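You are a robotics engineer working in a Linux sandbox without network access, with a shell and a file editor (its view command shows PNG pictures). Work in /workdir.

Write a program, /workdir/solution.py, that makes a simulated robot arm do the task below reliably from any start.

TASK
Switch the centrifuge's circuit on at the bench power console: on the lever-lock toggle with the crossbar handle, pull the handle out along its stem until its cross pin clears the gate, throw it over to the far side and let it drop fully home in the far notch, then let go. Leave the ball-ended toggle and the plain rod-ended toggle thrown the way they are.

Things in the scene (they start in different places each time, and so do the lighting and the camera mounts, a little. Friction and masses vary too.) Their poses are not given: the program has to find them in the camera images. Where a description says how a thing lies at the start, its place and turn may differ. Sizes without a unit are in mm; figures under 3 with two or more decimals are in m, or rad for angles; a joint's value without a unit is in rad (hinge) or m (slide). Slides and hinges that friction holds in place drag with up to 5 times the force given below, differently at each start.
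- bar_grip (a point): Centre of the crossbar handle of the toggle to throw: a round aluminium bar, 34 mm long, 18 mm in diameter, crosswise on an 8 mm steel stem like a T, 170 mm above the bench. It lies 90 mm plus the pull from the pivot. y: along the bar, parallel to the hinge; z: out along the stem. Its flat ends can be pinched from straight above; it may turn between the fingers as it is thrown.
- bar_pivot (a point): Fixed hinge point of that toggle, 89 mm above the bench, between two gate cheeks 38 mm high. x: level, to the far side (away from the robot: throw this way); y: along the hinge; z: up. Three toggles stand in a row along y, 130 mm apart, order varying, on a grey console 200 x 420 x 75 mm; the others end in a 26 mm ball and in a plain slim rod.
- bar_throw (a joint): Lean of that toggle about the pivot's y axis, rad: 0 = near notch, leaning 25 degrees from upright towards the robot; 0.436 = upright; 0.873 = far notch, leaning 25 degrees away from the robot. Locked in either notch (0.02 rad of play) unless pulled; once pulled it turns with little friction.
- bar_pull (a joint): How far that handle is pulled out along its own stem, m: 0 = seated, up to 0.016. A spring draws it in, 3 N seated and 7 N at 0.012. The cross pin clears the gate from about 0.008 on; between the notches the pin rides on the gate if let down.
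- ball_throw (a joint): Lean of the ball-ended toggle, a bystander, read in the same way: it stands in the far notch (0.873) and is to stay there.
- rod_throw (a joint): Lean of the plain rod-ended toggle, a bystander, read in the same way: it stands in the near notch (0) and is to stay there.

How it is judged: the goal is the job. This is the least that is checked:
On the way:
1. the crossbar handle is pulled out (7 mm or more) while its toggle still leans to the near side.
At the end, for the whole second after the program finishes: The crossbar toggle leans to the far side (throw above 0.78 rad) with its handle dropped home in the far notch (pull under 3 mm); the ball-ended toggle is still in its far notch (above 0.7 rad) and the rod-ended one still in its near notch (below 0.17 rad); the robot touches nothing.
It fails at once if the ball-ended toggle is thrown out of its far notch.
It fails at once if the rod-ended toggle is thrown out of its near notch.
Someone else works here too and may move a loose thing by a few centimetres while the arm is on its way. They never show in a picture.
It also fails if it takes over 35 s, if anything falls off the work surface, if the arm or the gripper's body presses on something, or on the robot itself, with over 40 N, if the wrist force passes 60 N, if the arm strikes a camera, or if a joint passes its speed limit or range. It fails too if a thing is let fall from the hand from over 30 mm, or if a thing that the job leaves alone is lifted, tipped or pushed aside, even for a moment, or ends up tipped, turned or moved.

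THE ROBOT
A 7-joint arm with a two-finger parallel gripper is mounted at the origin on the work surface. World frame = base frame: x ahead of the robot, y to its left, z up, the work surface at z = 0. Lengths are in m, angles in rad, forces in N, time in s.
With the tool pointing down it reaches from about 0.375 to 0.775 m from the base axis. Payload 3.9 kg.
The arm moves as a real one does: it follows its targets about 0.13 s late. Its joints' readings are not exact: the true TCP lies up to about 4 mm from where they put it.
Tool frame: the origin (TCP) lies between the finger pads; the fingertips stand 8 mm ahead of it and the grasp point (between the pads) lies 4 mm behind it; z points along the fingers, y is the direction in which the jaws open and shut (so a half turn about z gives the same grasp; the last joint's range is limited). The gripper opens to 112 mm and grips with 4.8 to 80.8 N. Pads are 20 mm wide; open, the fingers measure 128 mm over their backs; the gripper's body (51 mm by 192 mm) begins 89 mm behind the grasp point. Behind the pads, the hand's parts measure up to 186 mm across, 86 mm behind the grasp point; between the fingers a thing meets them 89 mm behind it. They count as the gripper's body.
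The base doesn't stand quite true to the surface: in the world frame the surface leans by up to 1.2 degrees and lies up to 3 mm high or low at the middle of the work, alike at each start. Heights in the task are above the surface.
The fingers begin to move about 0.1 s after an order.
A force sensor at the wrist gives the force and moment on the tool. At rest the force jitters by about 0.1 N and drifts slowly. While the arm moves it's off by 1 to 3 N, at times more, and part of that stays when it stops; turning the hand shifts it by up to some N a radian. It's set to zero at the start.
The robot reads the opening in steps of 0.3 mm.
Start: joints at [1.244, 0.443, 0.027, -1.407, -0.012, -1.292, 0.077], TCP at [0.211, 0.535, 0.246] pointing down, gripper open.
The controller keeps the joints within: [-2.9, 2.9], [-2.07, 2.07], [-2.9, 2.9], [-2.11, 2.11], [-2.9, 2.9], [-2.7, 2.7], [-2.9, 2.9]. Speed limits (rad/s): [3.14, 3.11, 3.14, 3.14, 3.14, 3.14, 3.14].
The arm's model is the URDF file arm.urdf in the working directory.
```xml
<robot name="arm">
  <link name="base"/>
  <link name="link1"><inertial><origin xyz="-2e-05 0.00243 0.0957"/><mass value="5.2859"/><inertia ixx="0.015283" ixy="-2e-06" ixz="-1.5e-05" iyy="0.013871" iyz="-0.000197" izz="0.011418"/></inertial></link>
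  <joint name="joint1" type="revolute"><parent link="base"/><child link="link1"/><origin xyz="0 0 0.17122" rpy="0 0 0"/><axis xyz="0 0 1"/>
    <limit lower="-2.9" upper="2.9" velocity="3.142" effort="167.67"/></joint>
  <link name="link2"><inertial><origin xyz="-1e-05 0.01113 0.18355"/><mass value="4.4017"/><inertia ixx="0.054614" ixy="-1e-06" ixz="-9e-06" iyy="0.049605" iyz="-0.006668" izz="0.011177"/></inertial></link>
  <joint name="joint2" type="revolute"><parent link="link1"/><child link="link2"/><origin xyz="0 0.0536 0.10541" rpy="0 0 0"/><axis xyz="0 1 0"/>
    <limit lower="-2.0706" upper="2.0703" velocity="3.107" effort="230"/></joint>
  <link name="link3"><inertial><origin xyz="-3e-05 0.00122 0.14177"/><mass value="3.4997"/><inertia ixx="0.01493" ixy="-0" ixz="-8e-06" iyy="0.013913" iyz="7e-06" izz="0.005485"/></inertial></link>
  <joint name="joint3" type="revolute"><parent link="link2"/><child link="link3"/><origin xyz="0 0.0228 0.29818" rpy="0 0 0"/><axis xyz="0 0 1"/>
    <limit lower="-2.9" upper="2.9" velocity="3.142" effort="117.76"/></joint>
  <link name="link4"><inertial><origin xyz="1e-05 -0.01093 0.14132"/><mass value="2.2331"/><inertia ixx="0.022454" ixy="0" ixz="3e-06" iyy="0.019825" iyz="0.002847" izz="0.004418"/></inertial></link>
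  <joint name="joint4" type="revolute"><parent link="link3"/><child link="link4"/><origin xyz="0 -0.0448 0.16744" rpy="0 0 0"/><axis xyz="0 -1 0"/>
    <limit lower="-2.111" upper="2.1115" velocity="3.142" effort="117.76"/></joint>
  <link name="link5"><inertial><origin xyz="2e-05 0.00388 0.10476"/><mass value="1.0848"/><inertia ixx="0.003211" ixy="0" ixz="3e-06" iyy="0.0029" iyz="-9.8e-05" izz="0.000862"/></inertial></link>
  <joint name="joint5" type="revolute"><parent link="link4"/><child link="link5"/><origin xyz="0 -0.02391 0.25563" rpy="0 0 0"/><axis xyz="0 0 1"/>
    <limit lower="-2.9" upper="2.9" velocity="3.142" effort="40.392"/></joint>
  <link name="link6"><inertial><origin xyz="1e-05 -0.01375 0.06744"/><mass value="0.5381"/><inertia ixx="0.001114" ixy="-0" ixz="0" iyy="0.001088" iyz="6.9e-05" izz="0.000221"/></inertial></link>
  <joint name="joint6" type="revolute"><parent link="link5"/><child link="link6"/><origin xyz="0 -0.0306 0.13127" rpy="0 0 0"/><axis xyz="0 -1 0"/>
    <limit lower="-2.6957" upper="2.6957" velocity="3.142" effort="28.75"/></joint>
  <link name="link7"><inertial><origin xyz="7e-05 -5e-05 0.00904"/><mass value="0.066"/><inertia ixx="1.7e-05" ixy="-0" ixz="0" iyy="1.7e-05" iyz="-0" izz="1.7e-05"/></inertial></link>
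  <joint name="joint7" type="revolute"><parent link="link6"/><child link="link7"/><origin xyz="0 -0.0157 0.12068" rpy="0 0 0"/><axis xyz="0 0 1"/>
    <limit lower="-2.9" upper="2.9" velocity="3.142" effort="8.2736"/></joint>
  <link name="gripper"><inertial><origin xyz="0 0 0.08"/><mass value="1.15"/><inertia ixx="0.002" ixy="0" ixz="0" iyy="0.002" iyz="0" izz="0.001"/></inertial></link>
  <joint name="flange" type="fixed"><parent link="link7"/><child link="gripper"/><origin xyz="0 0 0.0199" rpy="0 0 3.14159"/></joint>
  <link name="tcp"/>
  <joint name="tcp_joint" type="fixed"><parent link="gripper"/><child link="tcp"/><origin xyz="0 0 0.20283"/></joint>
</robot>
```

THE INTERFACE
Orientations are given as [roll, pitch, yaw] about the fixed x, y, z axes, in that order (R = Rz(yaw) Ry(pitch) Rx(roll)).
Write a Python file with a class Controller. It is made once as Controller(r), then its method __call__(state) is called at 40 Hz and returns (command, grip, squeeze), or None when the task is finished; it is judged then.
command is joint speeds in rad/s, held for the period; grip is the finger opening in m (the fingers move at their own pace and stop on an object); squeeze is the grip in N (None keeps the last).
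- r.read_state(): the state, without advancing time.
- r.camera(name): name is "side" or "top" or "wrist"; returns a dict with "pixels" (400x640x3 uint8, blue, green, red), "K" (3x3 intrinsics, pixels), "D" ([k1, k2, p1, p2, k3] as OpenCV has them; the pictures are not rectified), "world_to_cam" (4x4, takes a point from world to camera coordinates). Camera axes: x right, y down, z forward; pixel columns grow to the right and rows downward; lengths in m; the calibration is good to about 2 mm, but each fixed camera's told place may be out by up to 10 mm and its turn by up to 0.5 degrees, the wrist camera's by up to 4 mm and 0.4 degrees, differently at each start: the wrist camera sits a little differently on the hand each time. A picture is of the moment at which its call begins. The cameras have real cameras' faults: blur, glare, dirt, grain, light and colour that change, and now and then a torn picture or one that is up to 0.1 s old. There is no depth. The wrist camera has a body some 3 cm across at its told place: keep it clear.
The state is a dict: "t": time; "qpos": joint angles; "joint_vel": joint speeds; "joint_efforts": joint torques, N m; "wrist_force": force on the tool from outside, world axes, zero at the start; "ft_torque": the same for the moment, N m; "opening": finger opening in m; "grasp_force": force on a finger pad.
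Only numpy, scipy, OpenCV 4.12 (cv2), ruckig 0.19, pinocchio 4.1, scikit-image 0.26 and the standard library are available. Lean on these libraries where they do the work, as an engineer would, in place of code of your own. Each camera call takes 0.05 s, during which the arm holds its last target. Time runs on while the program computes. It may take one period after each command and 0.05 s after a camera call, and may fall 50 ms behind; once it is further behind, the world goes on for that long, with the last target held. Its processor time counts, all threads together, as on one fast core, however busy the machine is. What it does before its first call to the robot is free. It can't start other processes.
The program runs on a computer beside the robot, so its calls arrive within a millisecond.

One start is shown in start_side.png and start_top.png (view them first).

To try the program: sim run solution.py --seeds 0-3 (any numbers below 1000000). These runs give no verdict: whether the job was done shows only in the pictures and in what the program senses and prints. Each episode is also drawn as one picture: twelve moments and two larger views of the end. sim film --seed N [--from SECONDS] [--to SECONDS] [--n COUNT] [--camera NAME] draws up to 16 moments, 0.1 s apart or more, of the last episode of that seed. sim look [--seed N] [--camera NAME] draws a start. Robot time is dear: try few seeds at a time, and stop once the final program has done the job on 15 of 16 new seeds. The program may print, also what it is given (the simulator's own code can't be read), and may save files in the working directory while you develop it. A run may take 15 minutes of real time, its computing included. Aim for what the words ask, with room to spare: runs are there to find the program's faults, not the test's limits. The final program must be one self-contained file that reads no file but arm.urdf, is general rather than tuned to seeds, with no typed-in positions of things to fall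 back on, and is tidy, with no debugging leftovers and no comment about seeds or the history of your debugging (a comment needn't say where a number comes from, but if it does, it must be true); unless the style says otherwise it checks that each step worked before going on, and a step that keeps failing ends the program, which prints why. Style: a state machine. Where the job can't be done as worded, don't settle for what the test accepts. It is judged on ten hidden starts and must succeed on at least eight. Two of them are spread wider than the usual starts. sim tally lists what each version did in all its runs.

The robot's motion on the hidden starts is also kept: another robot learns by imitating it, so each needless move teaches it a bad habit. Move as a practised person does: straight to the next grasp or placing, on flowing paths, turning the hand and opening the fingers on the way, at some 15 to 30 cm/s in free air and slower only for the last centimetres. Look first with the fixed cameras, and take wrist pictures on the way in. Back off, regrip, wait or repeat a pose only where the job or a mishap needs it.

View /workdir/start_side.png

View /workdir/start_top.png

```bash
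cd /workdir; ls -la; sim --help; cat arm.urdf | head -5; nproc; python3 -V
```

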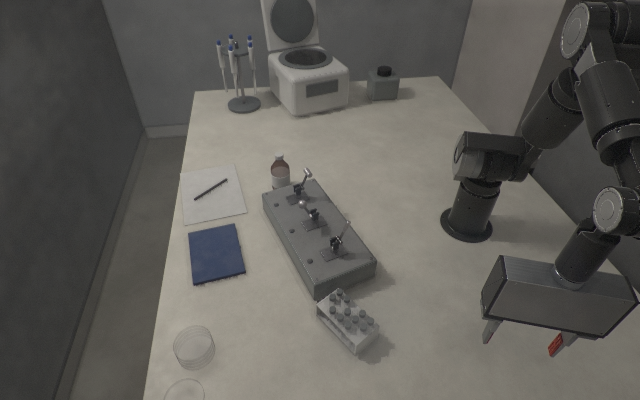

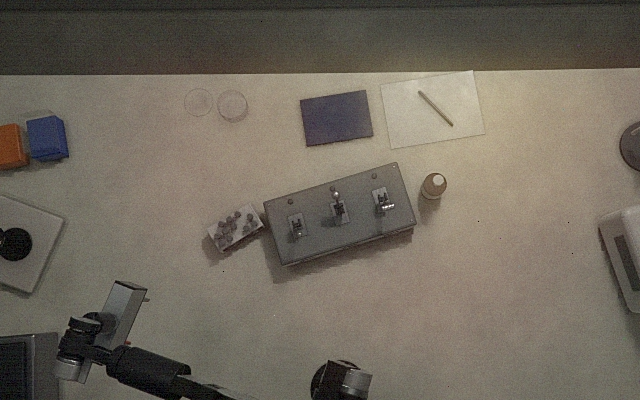

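```text
total 768
drwxr-xr-x  3 agent agent   4096 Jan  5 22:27 .
drwxr-xr-x 23 root  root    4096 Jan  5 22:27 ..
-rw-r--r--  1 agent agent   3468 Jan  1  1970 arm.urdf
drwxr-xr-x  2 agent agent   4096 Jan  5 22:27 pics
-rw-r--r--  1 agent agent 305300 Jan  1  1970 start_side.png
-rw-r--r--  1 agent agent 460391 Jan  1  1970 start_top.png
usage: sim [-h] {run,look,film,tally} ...

positional arguments:
  {run,look,film,tally}

options:
  -h, --help            show this help message and exit
<robot name="arm">
  <link name="base"/>
  <link name="link1"><inertial><origin xyz="-2e-05 0.00243 0.0957"/><mass value="5.2859"/><inertia ixx="0.015283" ixy="-2e-06" ixz="-1.5e-05" iyy="0.013871" iyz="-0.000197" izz="0.011418"/></inertial></link>
  <joint name="joint1" type="revolute"><parent link="base"/><child link="link1"/><origin xyz="0 0 0.17122" rpy="0 0 0"/><axis xyz="0 0 1"/>
    <limit lower="-2.9" upper="2.9" velocity="3.142" effort="167.67"/></joint>
4
Python 3.13.15
```

```bash
cd /workdir; for c in run look film tally; do sim $c --help; done; ls pics; sim look --seed 1; sim look --seed 1 --camera wrist
```

```text
usage: sim run [-h] [--seeds SEEDS] [--film] program

positional arguments:
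  program

options:
  -h, --help     show this help message and exit
  --seeds SEEDS
  --film
usage: sim look [-h] [--seed SEED] [--camera CAMERA]

options:
  -h, --help       show this help message and exit
  --seed SEED
  --camera CAMERA
usage: sim film [-h] [--seed SEED] [--from START] [--to STOP] [--n N]
                [--camera CAMERA]

options:
  -h, --help       show this help message and exit
  --seed SEED
  --from START
  --to STOP
  --n N
  --camera CAMERA
usage: sim tally [-h] [program]

positional arguments:
  program

options:
  -h, --help  show this help message and exit
picture: /workdir/pics/look_1.png
picture: /workdir/pics/look_2.png
```

View /workdir/pics/look_1.png

View /workdir/pics/look_2.png

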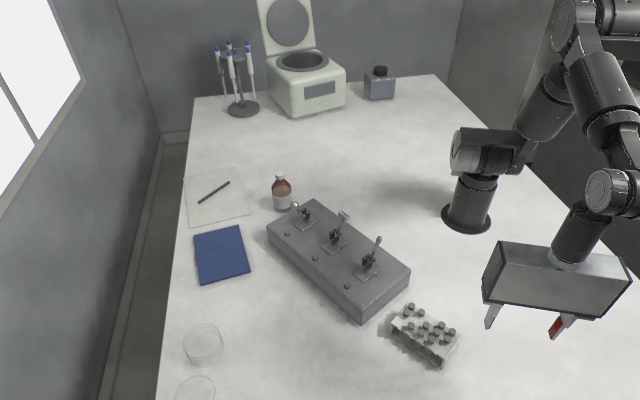

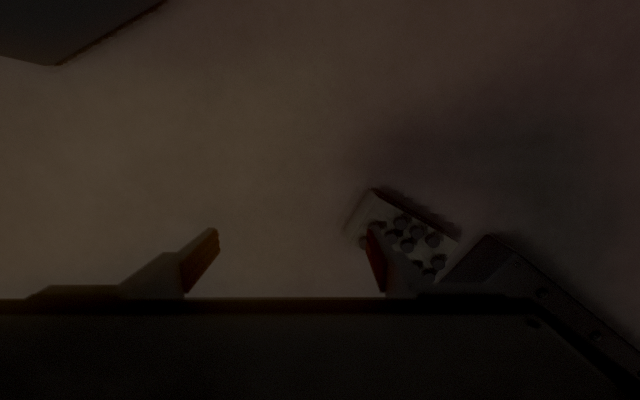

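```bash
cd /workdir; mkdir -p data dev; cat > dev/snap.py <<'E'
import numpy as np, pickle, time, os
class Controller:
    def __init__(s,r): s.r=r
    def __call__(s,st):
        d={'state':st}
        for n in ['top','side','wrist']:
            d[n]=[s.r.camera(n) for _ in range(3 if n!='wrist' else 1)]
        k=int(abs(d['top'][0]['world_to_cam'][0,3])*1e7)
        pickle.dump(d,open(f'data/snap_{k}.pkl','wb'))
        print('key',k)
        return None
E
time sim run dev/snap.py --seeds 0-11; ls data
```

```text
seed 0: ran (1.65 s)
  peaks (forces smoothed over 0.04 s; joint_speed as a share of its limit): {'wrist_N': 0.02, 'joint_speed': 0.0}
  printed:
    key 106094
seed 1: ran (1.65 s)
  peaks (forces smoothed over 0.04 s; joint_speed as a share of its limit): {'wrist_N': 0.02, 'joint_speed': 0.0}
  printed:
    key 173828
seed 2: ran (1.65 s)
  peaks (forces smoothed over 0.04 s; joint_speed as a share of its limit): {'wrist_N': 0.02, 'joint_speed': 0.0}
  printed:
    key 227520
seed 3: ran (1.65 s)
  peaks (forces smoothed over 0.04 s; joint_speed as a share of its limit): {'wrist_N': 0.02, 'joint_speed': 0.0}
  printed:
    key 80107
seed 4: ran (1.65 s)
  peaks (forces smoothed over 0.04 s; joint_speed as a share of its limit): {'wrist_N': 0.02, 'joint_speed': 0.0}
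  printed:
    key 49655
seed 5: ran (1.65 s)
  peaks (forces smoothed over 0.04 s; joint_speed as a share of its limit): {'wrist_N': 0.02, 'joint_speed': 0.0}
  printed:
    key 56943
seed 6: ran (1.65 s)
  peaks (forces smoothed over 0.04 s; joint_speed as a share of its limit): {'wrist_N': 0.02, 'joint_speed': 0.0}
  printed:
    key 270378
seed 7: ran (1.65 s)
  peaks (forces smoothed over 0.04 s; joint_speed as a share of its limit): {'wrist_N': 0.02, 'joint_speed': 0.0}
  printed:
    key 59723
seed 8: ran (1.65 s)
  peaks (forces smoothed over 0.04 s; joint_speed as a share of its limit): {'wrist_N': 0.02, 'joint_speed': 0.0}
  printed:
    key 432402
seed 9: ran (1.65 s)
  peaks (forces smoothed over 0.04 s; joint_speed as a share of its limit): {'wrist_N': 0.02, 'joint_speed': 0.0}
  printed:
    key 67205
seed 10: ran (1.65 s)
  peaks (forces smoothed over 0.04 s; joint_speed as a share of its limit): {'wrist_N': 0.02, 'joint_speed': 0.0}
  printed:
    key 238533
seed 11: ran (1.65 s)
  peaks (forces smoothed over 0.04 s; joint_speed as a share of its limit): {'wrist_N': 0.02, 'joint_speed': 0.0}
  printed:
    key 94935
12 run
snap_106094.pkl
snap_173828.pkl
snap_227520.pkl
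snap_238533.pkl
snap_270378.pkl
snap_432402.pkl
snap_49655.pkl
snap_56943.pkl
snap_59723.pkl
snap_67205.pkl
snap_80107.pkl
snap_94935.pkl

real	0m12.520s
user	0m0.012s
sys	0m0.012s
```

```bash
cd /workdir; i=0; for k in 106094 173828 227520 80107 49655 56943 270378 59723 432402 67205 238533 94935; do mv data/snap_$k.pkl data/s$i.pkl; i=$((i+1)); done
cat > dev/v.py <<'E'
import pickle,cv2,numpy as np
np.set_printoptions(precision=4,suppress=True)
D=[pickle.load(open(f'data/s{i}.pkl','rb')) for i in range(12)]
for d in D[:2]:
    print(d['state'])
    for n in ['top','side','wrist']:
        c=d[n][0]; print(n,c.keys(),c['K'],c['D'],np.linalg.inv(c['world_to_cam']),sep='\n')
for n,(x0,y0) in [('top',(200,110)),('side',(190,140))]:
    t=[cv2.resize(d[n][0]['pixels'][y0:y0+200,x0:x0+250],None,fx=2,fy=2,interpolation=cv2.INTER_CUBIC) for d in D]
    cv2.imwrite(f'pics/{n}.png',np.vstack([np.hstack(t[i:i+4]) for i in (0,4,8)]))
t=[d['wrist'][0]['pixels'] for d in D]
cv2.imwrite(f'pics/wrist.png',np.vstack([np.hstack(t[i:i+3]) for i in (0,3,6,9)]))
E
python3 dev/v.py
```

View /workdir/pics/top.png

View /workdir/pics/side.png

View /workdir/pics/wrist.png

```text
{'t': 0.0, 'qpos': array([ 1.2439,  0.4435,  0.0275, -1.408 , -0.0121, -1.2916,  0.077 ]), 'joint_vel': array([-0.0015, -0.0005, -0.001 ,  0.0004,  0.0005,  0.0023,  0.0006]), 'joint_efforts': array([ -0.6471, -32.5627,  -1.7235,  13.0291,  -0.7806,   0.0008,
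         0.0236]), 'wrist_force': array([0., 0., 0.]), 'ft_torque': array([-0.002 , -0.0013, -0.003 ]), 'grasp_force': 0.0, 'opening': 0.112068}
top
dict_keys(['pixels', 'K', 'D', 'world_to_cam'])
[[662.2   0.  337.2]
 [  0.  662.2 217.1]
 [  0.    0.    1. ]]
[0.0486 0.     0.     0.     0.    ]
[[-0.0101 -0.99    0.1407  0.2466]
 [-0.9999  0.0098 -0.003  -0.01  ]
 [ 0.0016 -0.1407 -0.99    1.9913]
 [ 0.      0.      0.      1.    ]]
side
dict_keys(['pixels', 'K', 'D', 'world_to_cam'])
[[386.4222   0.     321.1   ]
 [  0.     386.5611 199.5778]
 [  0.       0.       1.    ]]
[ 0.0087 -0.0566 -0.0003  0.0001  0.0376]
[[-0.9873  0.0708 -0.1419  0.6674]
 [ 0.154   0.6425 -0.7507  0.8432]
 [ 0.0381 -0.763  -0.6453  0.9003]
 [ 0.      0.      0.      1.    ]]
wrist
dict_keys(['pixels', 'K', 'D', 'world_to_cam'])
[[268.5133   0.     319.5   ]
 [  0.     268.5133 199.5   ]
 [  0.       0.       1.    ]]
[0. 0. 0. 0. 0.]
[[ 0.93   -0.3541 -0.0983  0.2587]
 [-0.3675 -0.8963 -0.2481  0.6056]
 [-0.0002  0.2669 -0.9637  0.4286]
 [ 0.      0.      0.      1.    ]]
{'t': 0.0, 'qpos': array([ 1.2439,  0.4435,  0.0275, -1.408 , -0.0121, -1.2916,  0.077 ]), 'joint_vel': array([-0.0013,  0.0001,  0.0019,  0.0017,  0.0007,  0.0012,  0.001 ]), 'joint_efforts': array([ -0.6436, -32.537 ,  -1.7112,  13.0597,  -0.7577,   0.0106,
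         0.0232]), 'wrist_force': array([0., 0., 0.]), 'ft_torque': array([ 0.0029, -0.0067,  0.002 ]), 'grasp_force': 0.0, 'opening': 0.112068}
top
dict_keys(['pixels', 'K', 'D', 'world_to_cam'])
[[662.2   0.  337.2]
 [  0.  662.2 217.1]
 [  0.    0.    1. ]]
[0.0486 0.     0.     0.     0.    ]
[[-0.0202 -0.9892  0.1451  0.2236]
 [-0.9998  0.0208  0.0025  0.0018]
 [-0.0055 -0.145  -0.9894  2.0102]
 [ 0.      0.      0.      1.    ]]
side
dict_keys(['pixels', 'K', 'D', 'world_to_cam'])
[[386.4222   0.     321.1   ]
 [  0.     386.5611 199.5778]
 [  0.       0.       1.    ]]
[ 0.0087 -0.0566 -0.0003  0.0001  0.0376]
[[-0.9824  0.1194 -0.144   0.667 ]
 [ 0.187   0.6379 -0.7471  0.8575]
 [ 0.0027 -0.7608 -0.6489  0.9163]
 [ 0.      0.      0.      1.    ]]
wrist
dict_keys(['pixels', 'K', 'D', 'world_to_cam'])
[[268.5133   0.     319.5   ]
 [  0.     268.5133 199.5   ]
 [  0.       0.       1.    ]]
[0. 0. 0. 0. 0.]
[[ 0.93   -0.3541 -0.0983  0.2587]
 [-0.3675 -0.8963 -0.2481  0.6056]
 [-0.0002  0.2669 -0.9637  0.4286]
 [ 0.      0.      0.      1.    ]]
```

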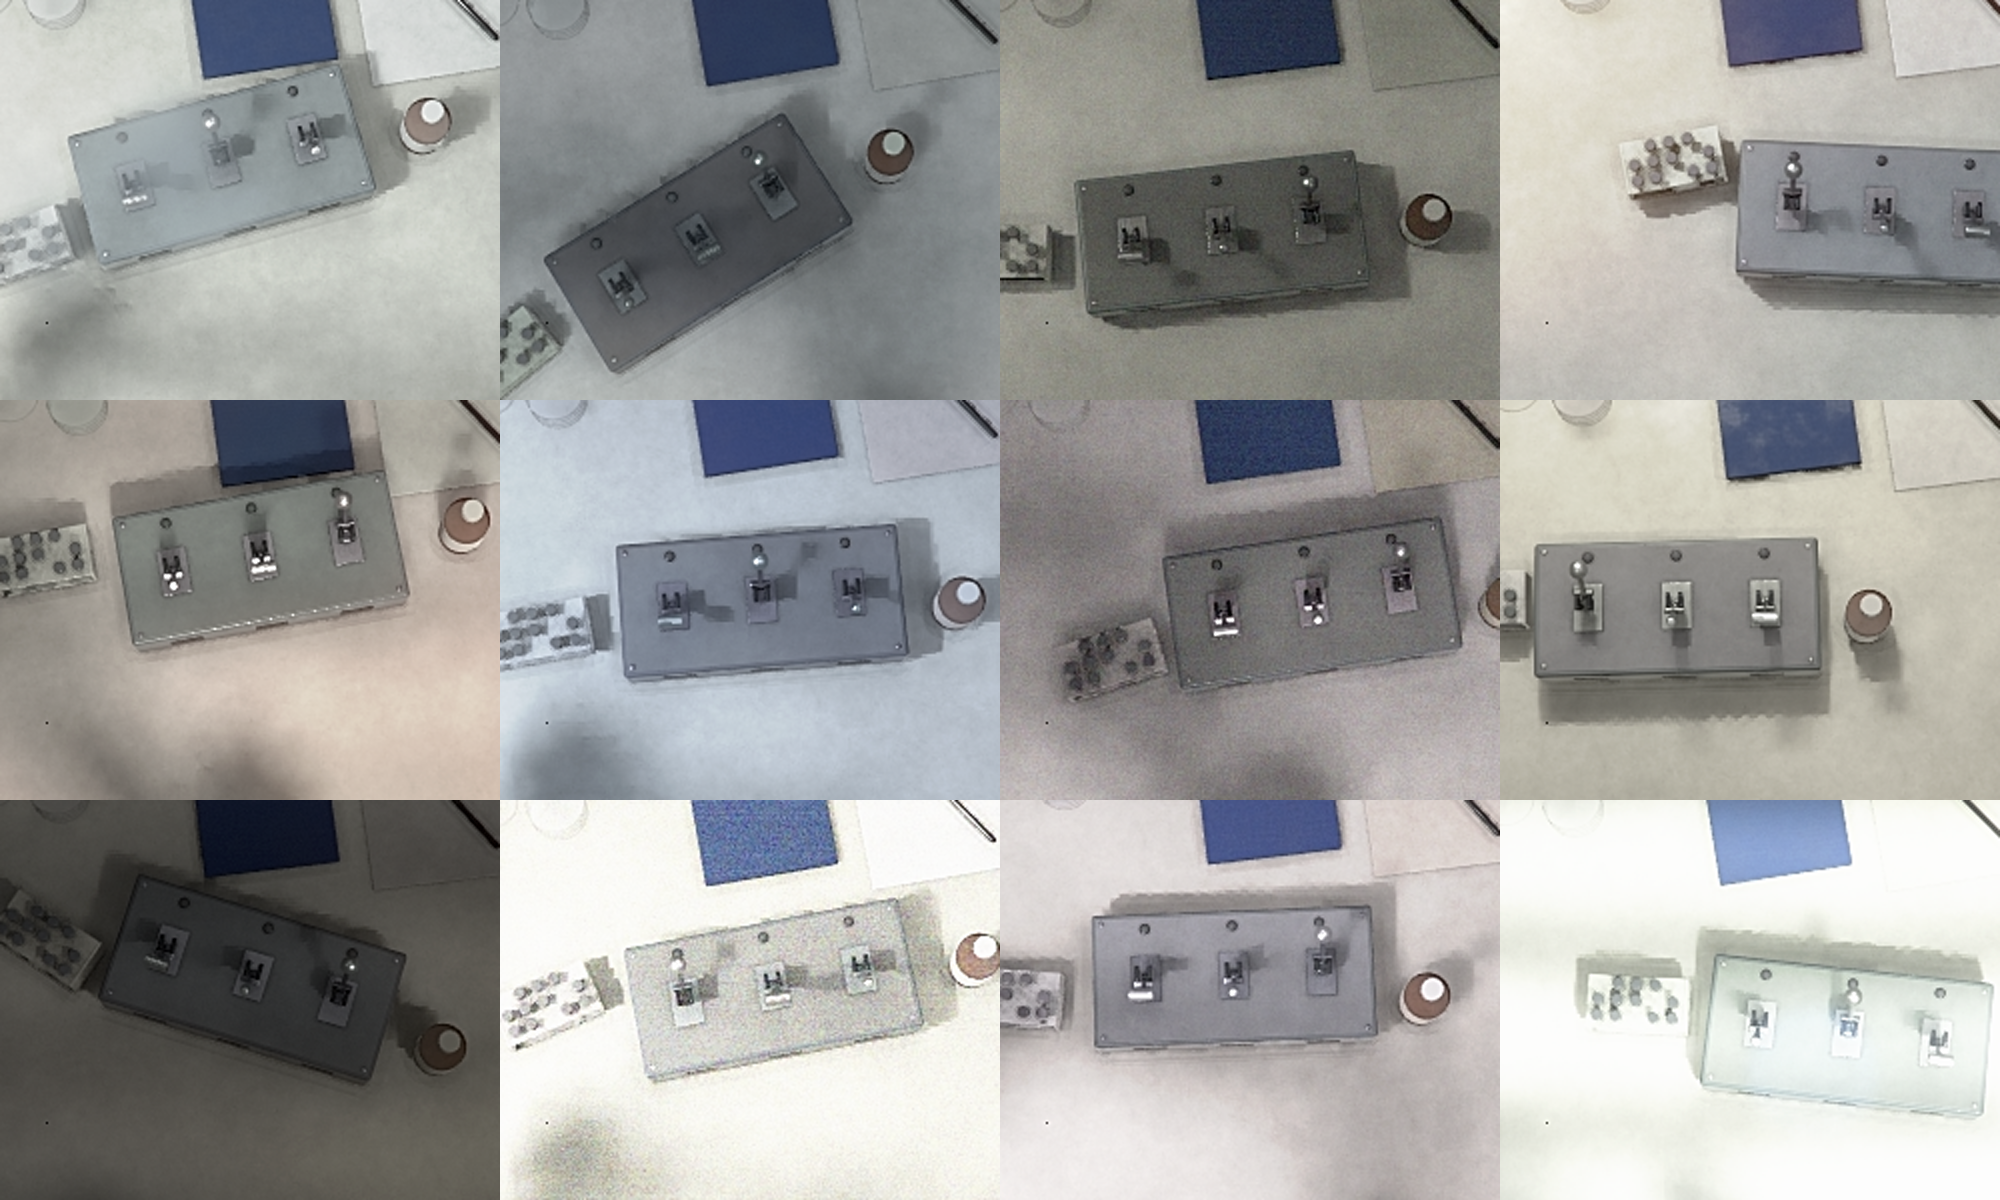

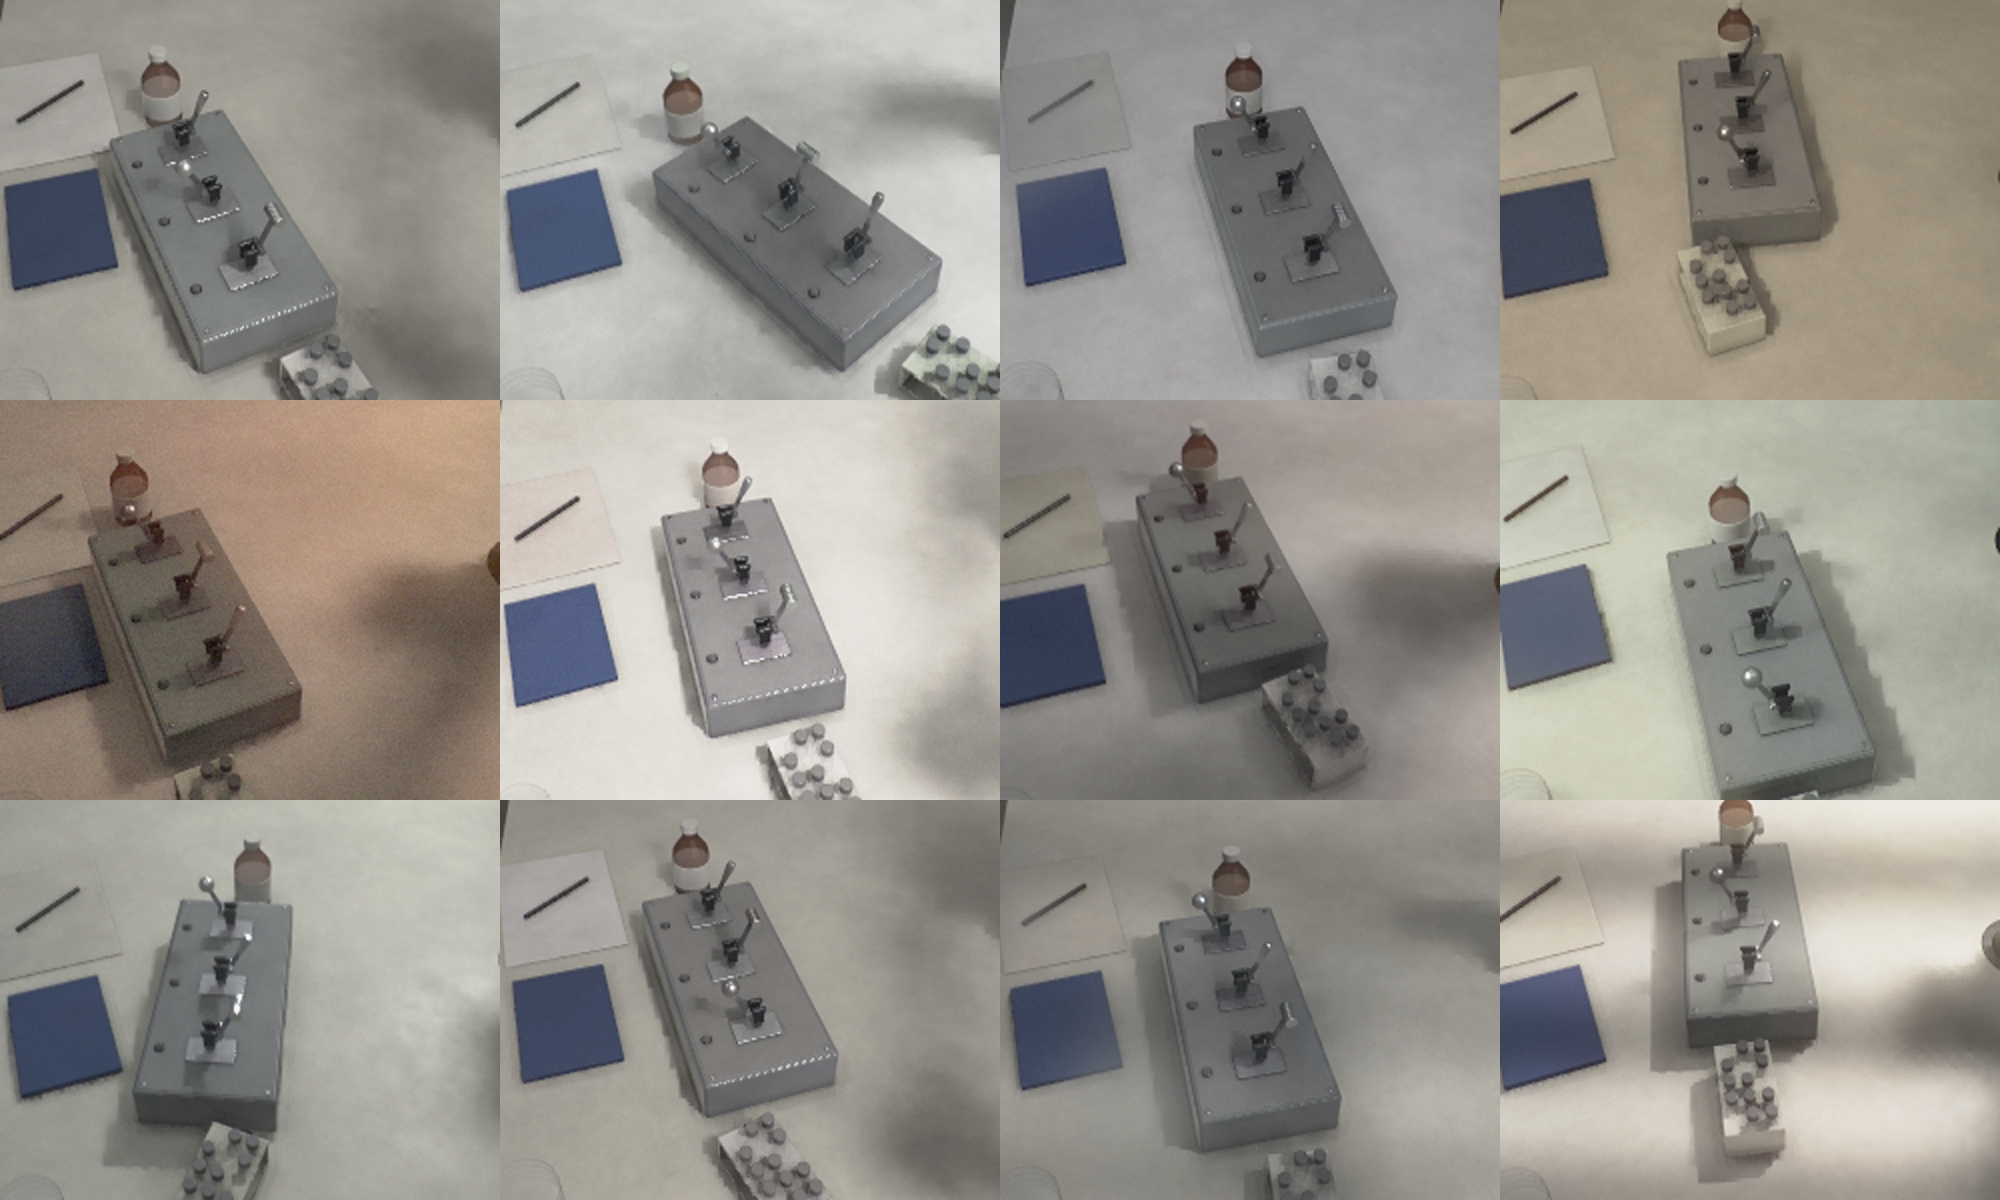

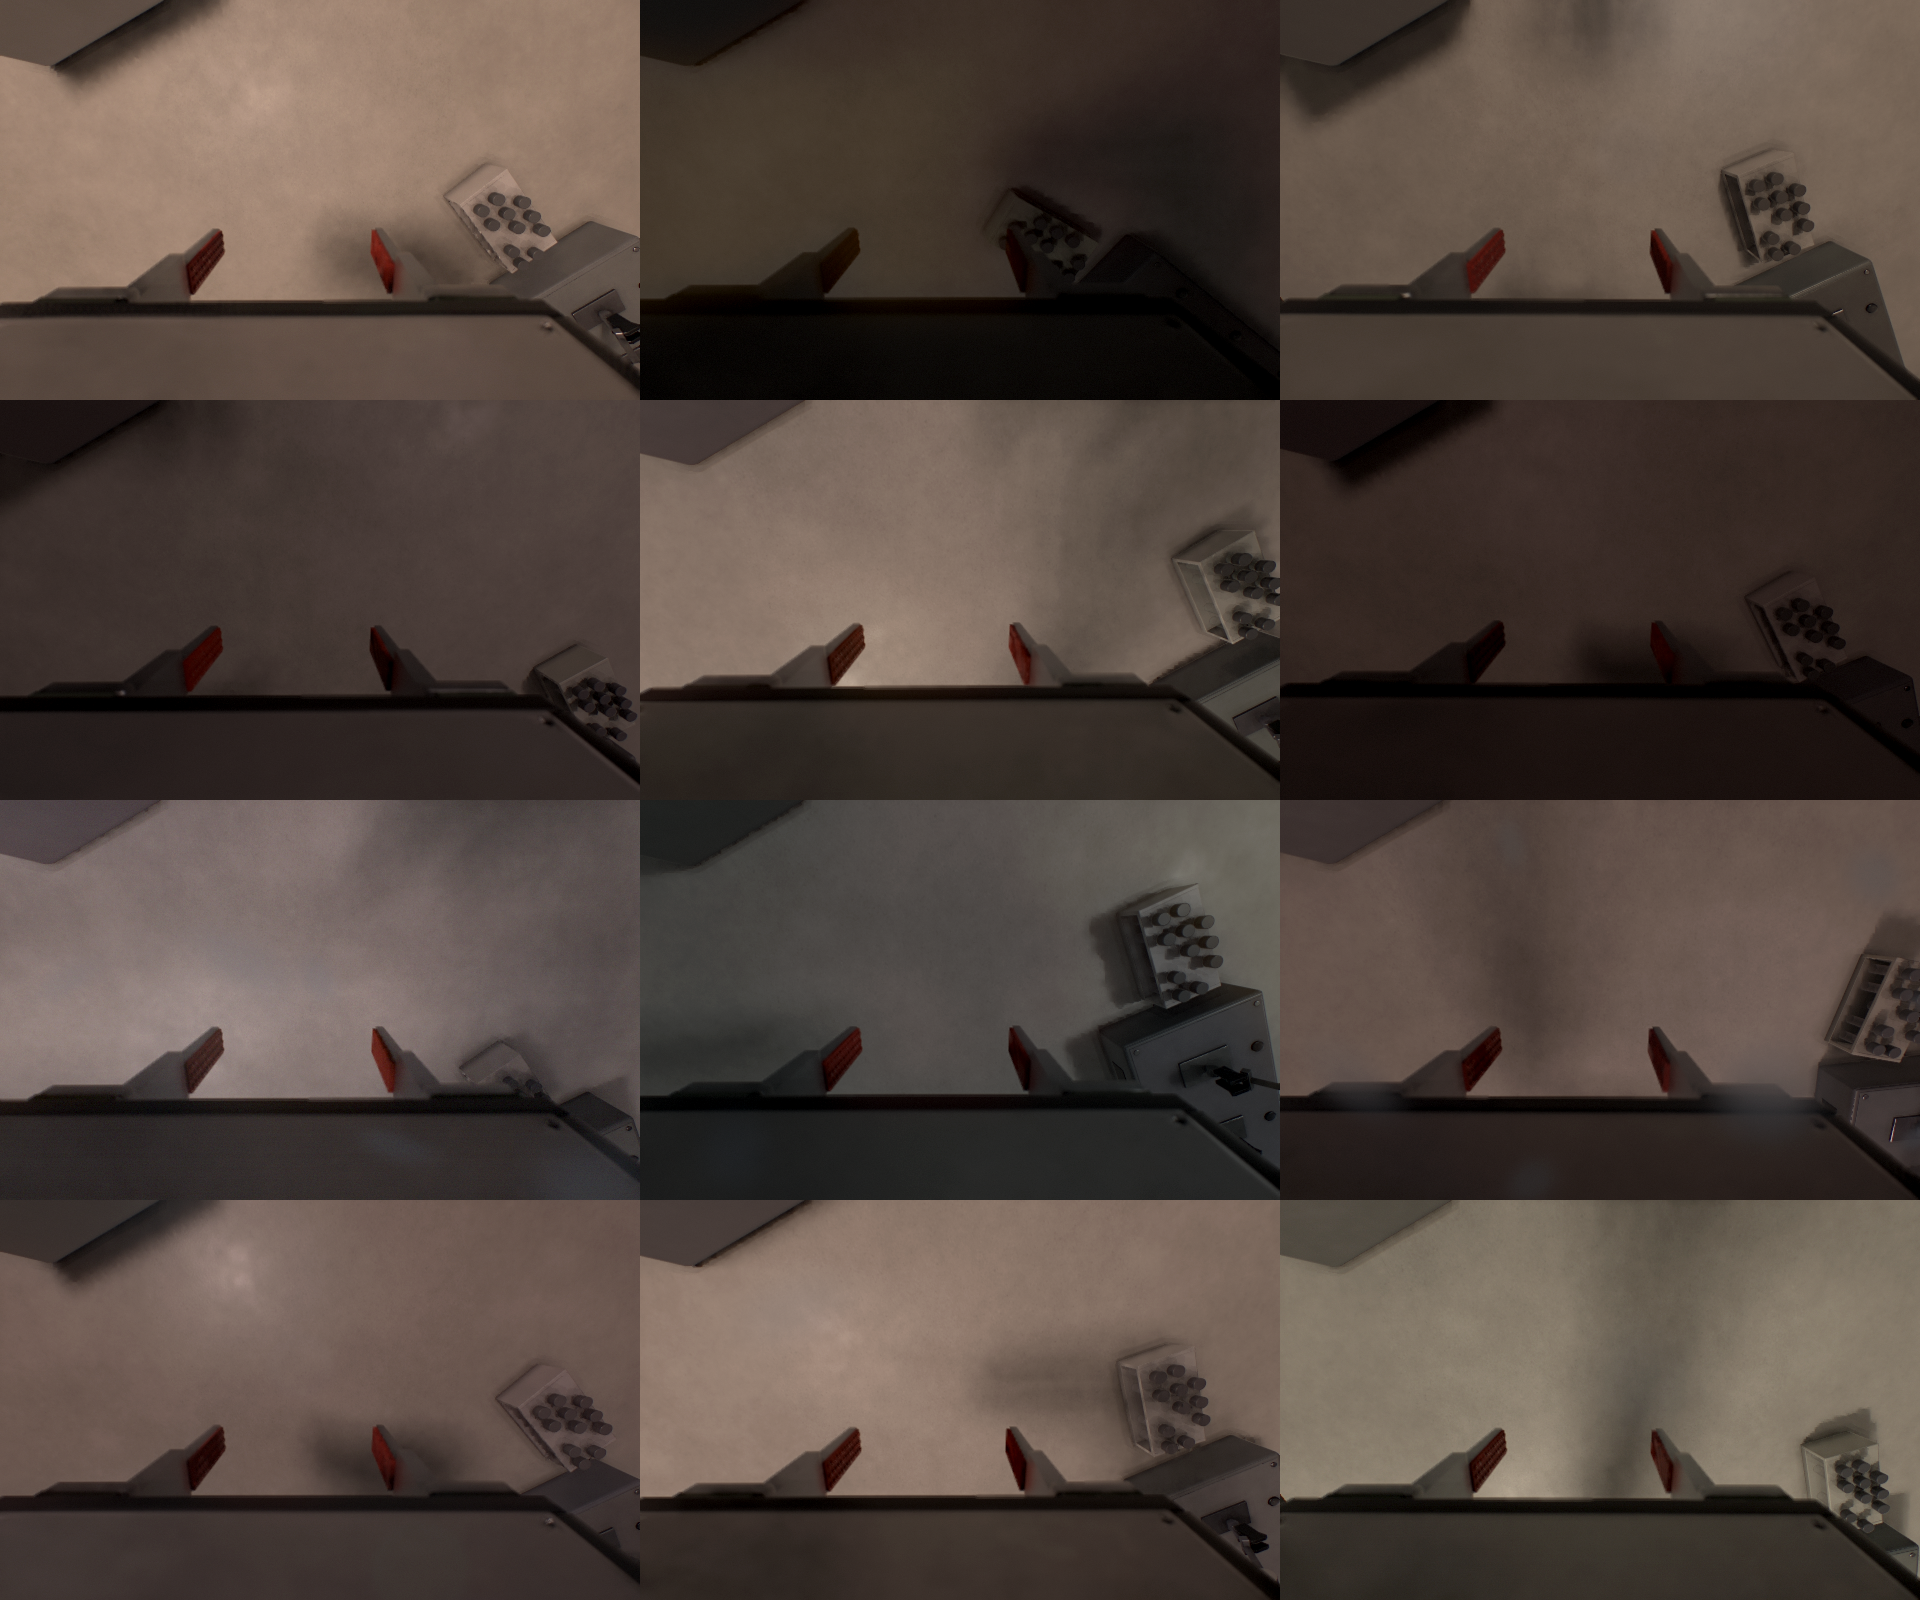

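```bash
cd /workdir; cat > dev/coarse.py <<'E'
import pickle,cv2,numpy as np,time
cv2.setNumThreads(1)
def project(cam,P):
    T=cam['world_to_cam'];K=cam['K'];k1,k2,p1,p2,k3=cam['D']
    c=P@T[:3,:3].T+T[:3,3]
    x=c[...,0]/c[...,2];y=c[...,1]/c[...,2];r=x*x+y*y
    f=1+r*(k1+r*(k2+r*k3))
    return np.stack([K[0,0]*(x*f+2*p1*x*y+p2*(r+2*x*x))+K[0,2],K[1,1]*(y*f+p1*(r+2*y*y)+2*p2*x*y)+K[1,2]],-1)
def Rz(a): return np.array([[np.cos(a),-np.sin(a),0],[np.sin(a),np.cos(a),0],[0,0,1]])
CELL=0.004
xs=np.arange(0.15,1.0,CELL);ys=np.arange(-0.6,0.6,CELL)
G=np.stack(list(np.meshgrid(xs,ys,indexing='ij'))+[np.full((len(xs),len(ys)),0.075)],-1)
def feat(cam):
    g=np.log(cam['pixels'].astype(np.float32).mean(2)+8)
    g=cv2.GaussianBlur(g,(0,0),0.7)
    uv=project(cam,G).astype(np.float32)
    p=cv2.remap(g,uv,None,cv2.INTER_LINEAR,borderMode=cv2.BORDER_REPLICATE)
    gx=cv2.Sobel(p,-1,0,1);gy=cv2.Sobel(p,-1,1,0)
    m=gx*gx+gy*gy; m=m+9*np.median(m)+1e-5
    return [cv2.GaussianBlur(a/m,(0,0),1.0) for a in (gx*gx-gy*gy,2*gx*gy)]
def coarse(cams):
    F=[feat(c) for c in cams]
    pts=[(s*0.1,y,1) for s in(-1,1) for y in np.linspace(-.2,.2,25)]+[(x,s*.21,-1) for s in(-1,1) for x in np.linspace(-.09,.09,17)]
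    pts=np.array(pts);M=60;H,W=F[0][0].shape
    res=[]
    for a in np.radians(np.arange(-70,71,2)):
        o=np.rint(pts[:,:2]@Rz(a)[:2,:2].T/CELL).astype(int)+M
        S=[]
        for c,s in F:
            e=c*np.float32(np.cos(2*a))+s*np.float32(np.sin(2*a));E={1:e,-1:-e}
            acc=np.zeros((H-2*M,W-2*M),np.float32)
            for (i,j),sg in zip(o,pts[:,2]): acc+=E[sg][i:i+H-2*M,j:j+W-2*M]
            S.append(acc/len(pts))
        tot=sum(cv2.dilate(s,np.ones((9,9))) for s in S)
        i,j=np.unravel_index(tot.argmax(),tot.shape)
        out=[]
        for s in S:
            i0,j0=max(i-4,0),max(j-4,0);w=s[i0:i+5,j0:j+5];di,dj=np.unravel_index(w.argmax(),w.shape)
            out.append((xs[i0+di+M],ys[j0+dj+M],a,w.max()))
        res.append((tot.max(),out))
    return max(res,key=lambda r:r[0])
if __name__=='__main__':
    np.set_printoptions(precision=3,suppress=True,linewidth=200)
    T=[]
    for i in range(12):
        d=pickle.load(open(f'data/s{i}.pkl','rb'));cams=[d['top'][0],d['side'][0]]
        t=time.time();sc,o=coarse(cams);print(i,round(time.time()-t,3),sc,np.array(o).ravel())
        row=[]
        for c,(x,y,a,_) in zip(cams,o):
            u,v=np.meshgrid(np.arange(.14,-.14,-.001),np.arange(.25,-.25,-.001),indexing='ij')
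            P=np.stack([u,v,0*u+.075],-1)@Rz(a).T+[x,y,0]
            im=cv2.remap(c['pixels'],project(c,P).astype(np.float32),None,cv2.INTER_CUBIC)
            cv2.rectangle(im,(40,40),(460,240),(0,0,255));row.append(im)
        T.append(np.hstack(row))
    cv2.imwrite('pics/c.png',np.vstack([np.hstack(T[i:i+2]) for i in range(0,12,2)]))
E
python3 dev/coarse.py
cat > dev/k.py <<'E'
import pinocchio as pin,numpy as np,pickle
np.set_printoptions(precision=4,suppress=True)
m=pin.buildModelFromUrdf('arm.urdf');d=m.createData();f=m.getFrameId('tcp')
for i in range(3):
    D=pickle.load(open(f'data/s{i}.pkl','rb'))
    pin.framesForwardKinematics(m,d,D['state']['qpos']);T=d.oMf[f].homogeneous
    print(T);print(np.linalg.inv(D['wrist'][0]['world_to_cam']@T))
E
python3 dev/k.py
```

View /workdir/pics/c.png

```text
0 0.078 1.1308779 [0.602 0.064 0.279 0.554 0.59  0.072 0.279 0.576]
1 0.066 1.3417491 [0.47  0.12  0.559 0.748 0.478 0.104 0.559 0.594]
2 0.065 1.258645 [0.502 0.06  0.14  0.615 0.502 0.076 0.14  0.644]
3 0.065 1.3105512 [ 0.506 -0.148 -0.035  0.661  0.506 -0.144 -0.035  0.65 ]
4 0.065 1.2649177 [0.594 0.032 0.209 0.671 0.61  0.032 0.209 0.594]
5 0.064 1.4116602 [0.526 0.004 0.07  0.749 0.534 0.012 0.07  0.662]
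6 0.064 1.2484593 [ 0.534 -0.076  0.175  0.608  0.542 -0.064  0.175  0.64 ]
7 0.065 1.3979046 [0.534 0.148 0.07  0.724 0.53  0.16  0.07  0.673]
8 0.064 1.3901057 [ 0.566  0.004 -0.279  0.675  0.562  0.    -0.279  0.715]
9 0.066 1.2272123 [ 0.566 -0.008  0.175  0.646  0.57   0.016  0.175  0.581]
10 0.063 1.2184966 [0.542 0.052 0.07  0.655 0.55  0.06  0.07  0.563]
11 0.064 1.2678969 [ 0.47  -0.1   -0.105  0.667  0.498 -0.108 -0.105  0.601]
[[ 0.3669  0.9303 -0.0006  0.2108]
 [ 0.9303 -0.3669 -0.0013  0.5346]
 [-0.0014 -0.0001 -1.      0.2458]
 [ 0.      0.      0.      1.    ]]
[[-0.0006 -0.9641 -0.2655  0.0834]
 [ 1.     -0.0006 -0.0003  0.0185]
 [ 0.0002 -0.2655  0.9641 -0.1829]
 [ 0.      0.      0.      1.    ]]
[[ 0.3669  0.9303 -0.0006  0.2108]
 [ 0.9303 -0.3669 -0.0013  0.5346]
 [-0.0014 -0.0001 -1.      0.2458]
 [ 0.      0.      0.      1.    ]]
[[-0.0006 -0.9641 -0.2655  0.0834]
 [ 1.     -0.0006 -0.0003  0.0185]
 [ 0.0002 -0.2655  0.9641 -0.1829]
 [ 0.      0.      0.      1.    ]]
[[ 0.3669  0.9303 -0.0006  0.2108]
 [ 0.9303 -0.3669 -0.0013  0.5346]
 [-0.0014 -0.0001 -1.      0.2458]
 [ 0.      0.      0.      1.    ]]
[[-0.0007 -0.9641 -0.2655  0.0834]
 [ 1.     -0.0006 -0.0003  0.0185]
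 [ 0.0002 -0.2655  0.9641 -0.1829]
 [ 0.      0.      0.      1.    ]]
```

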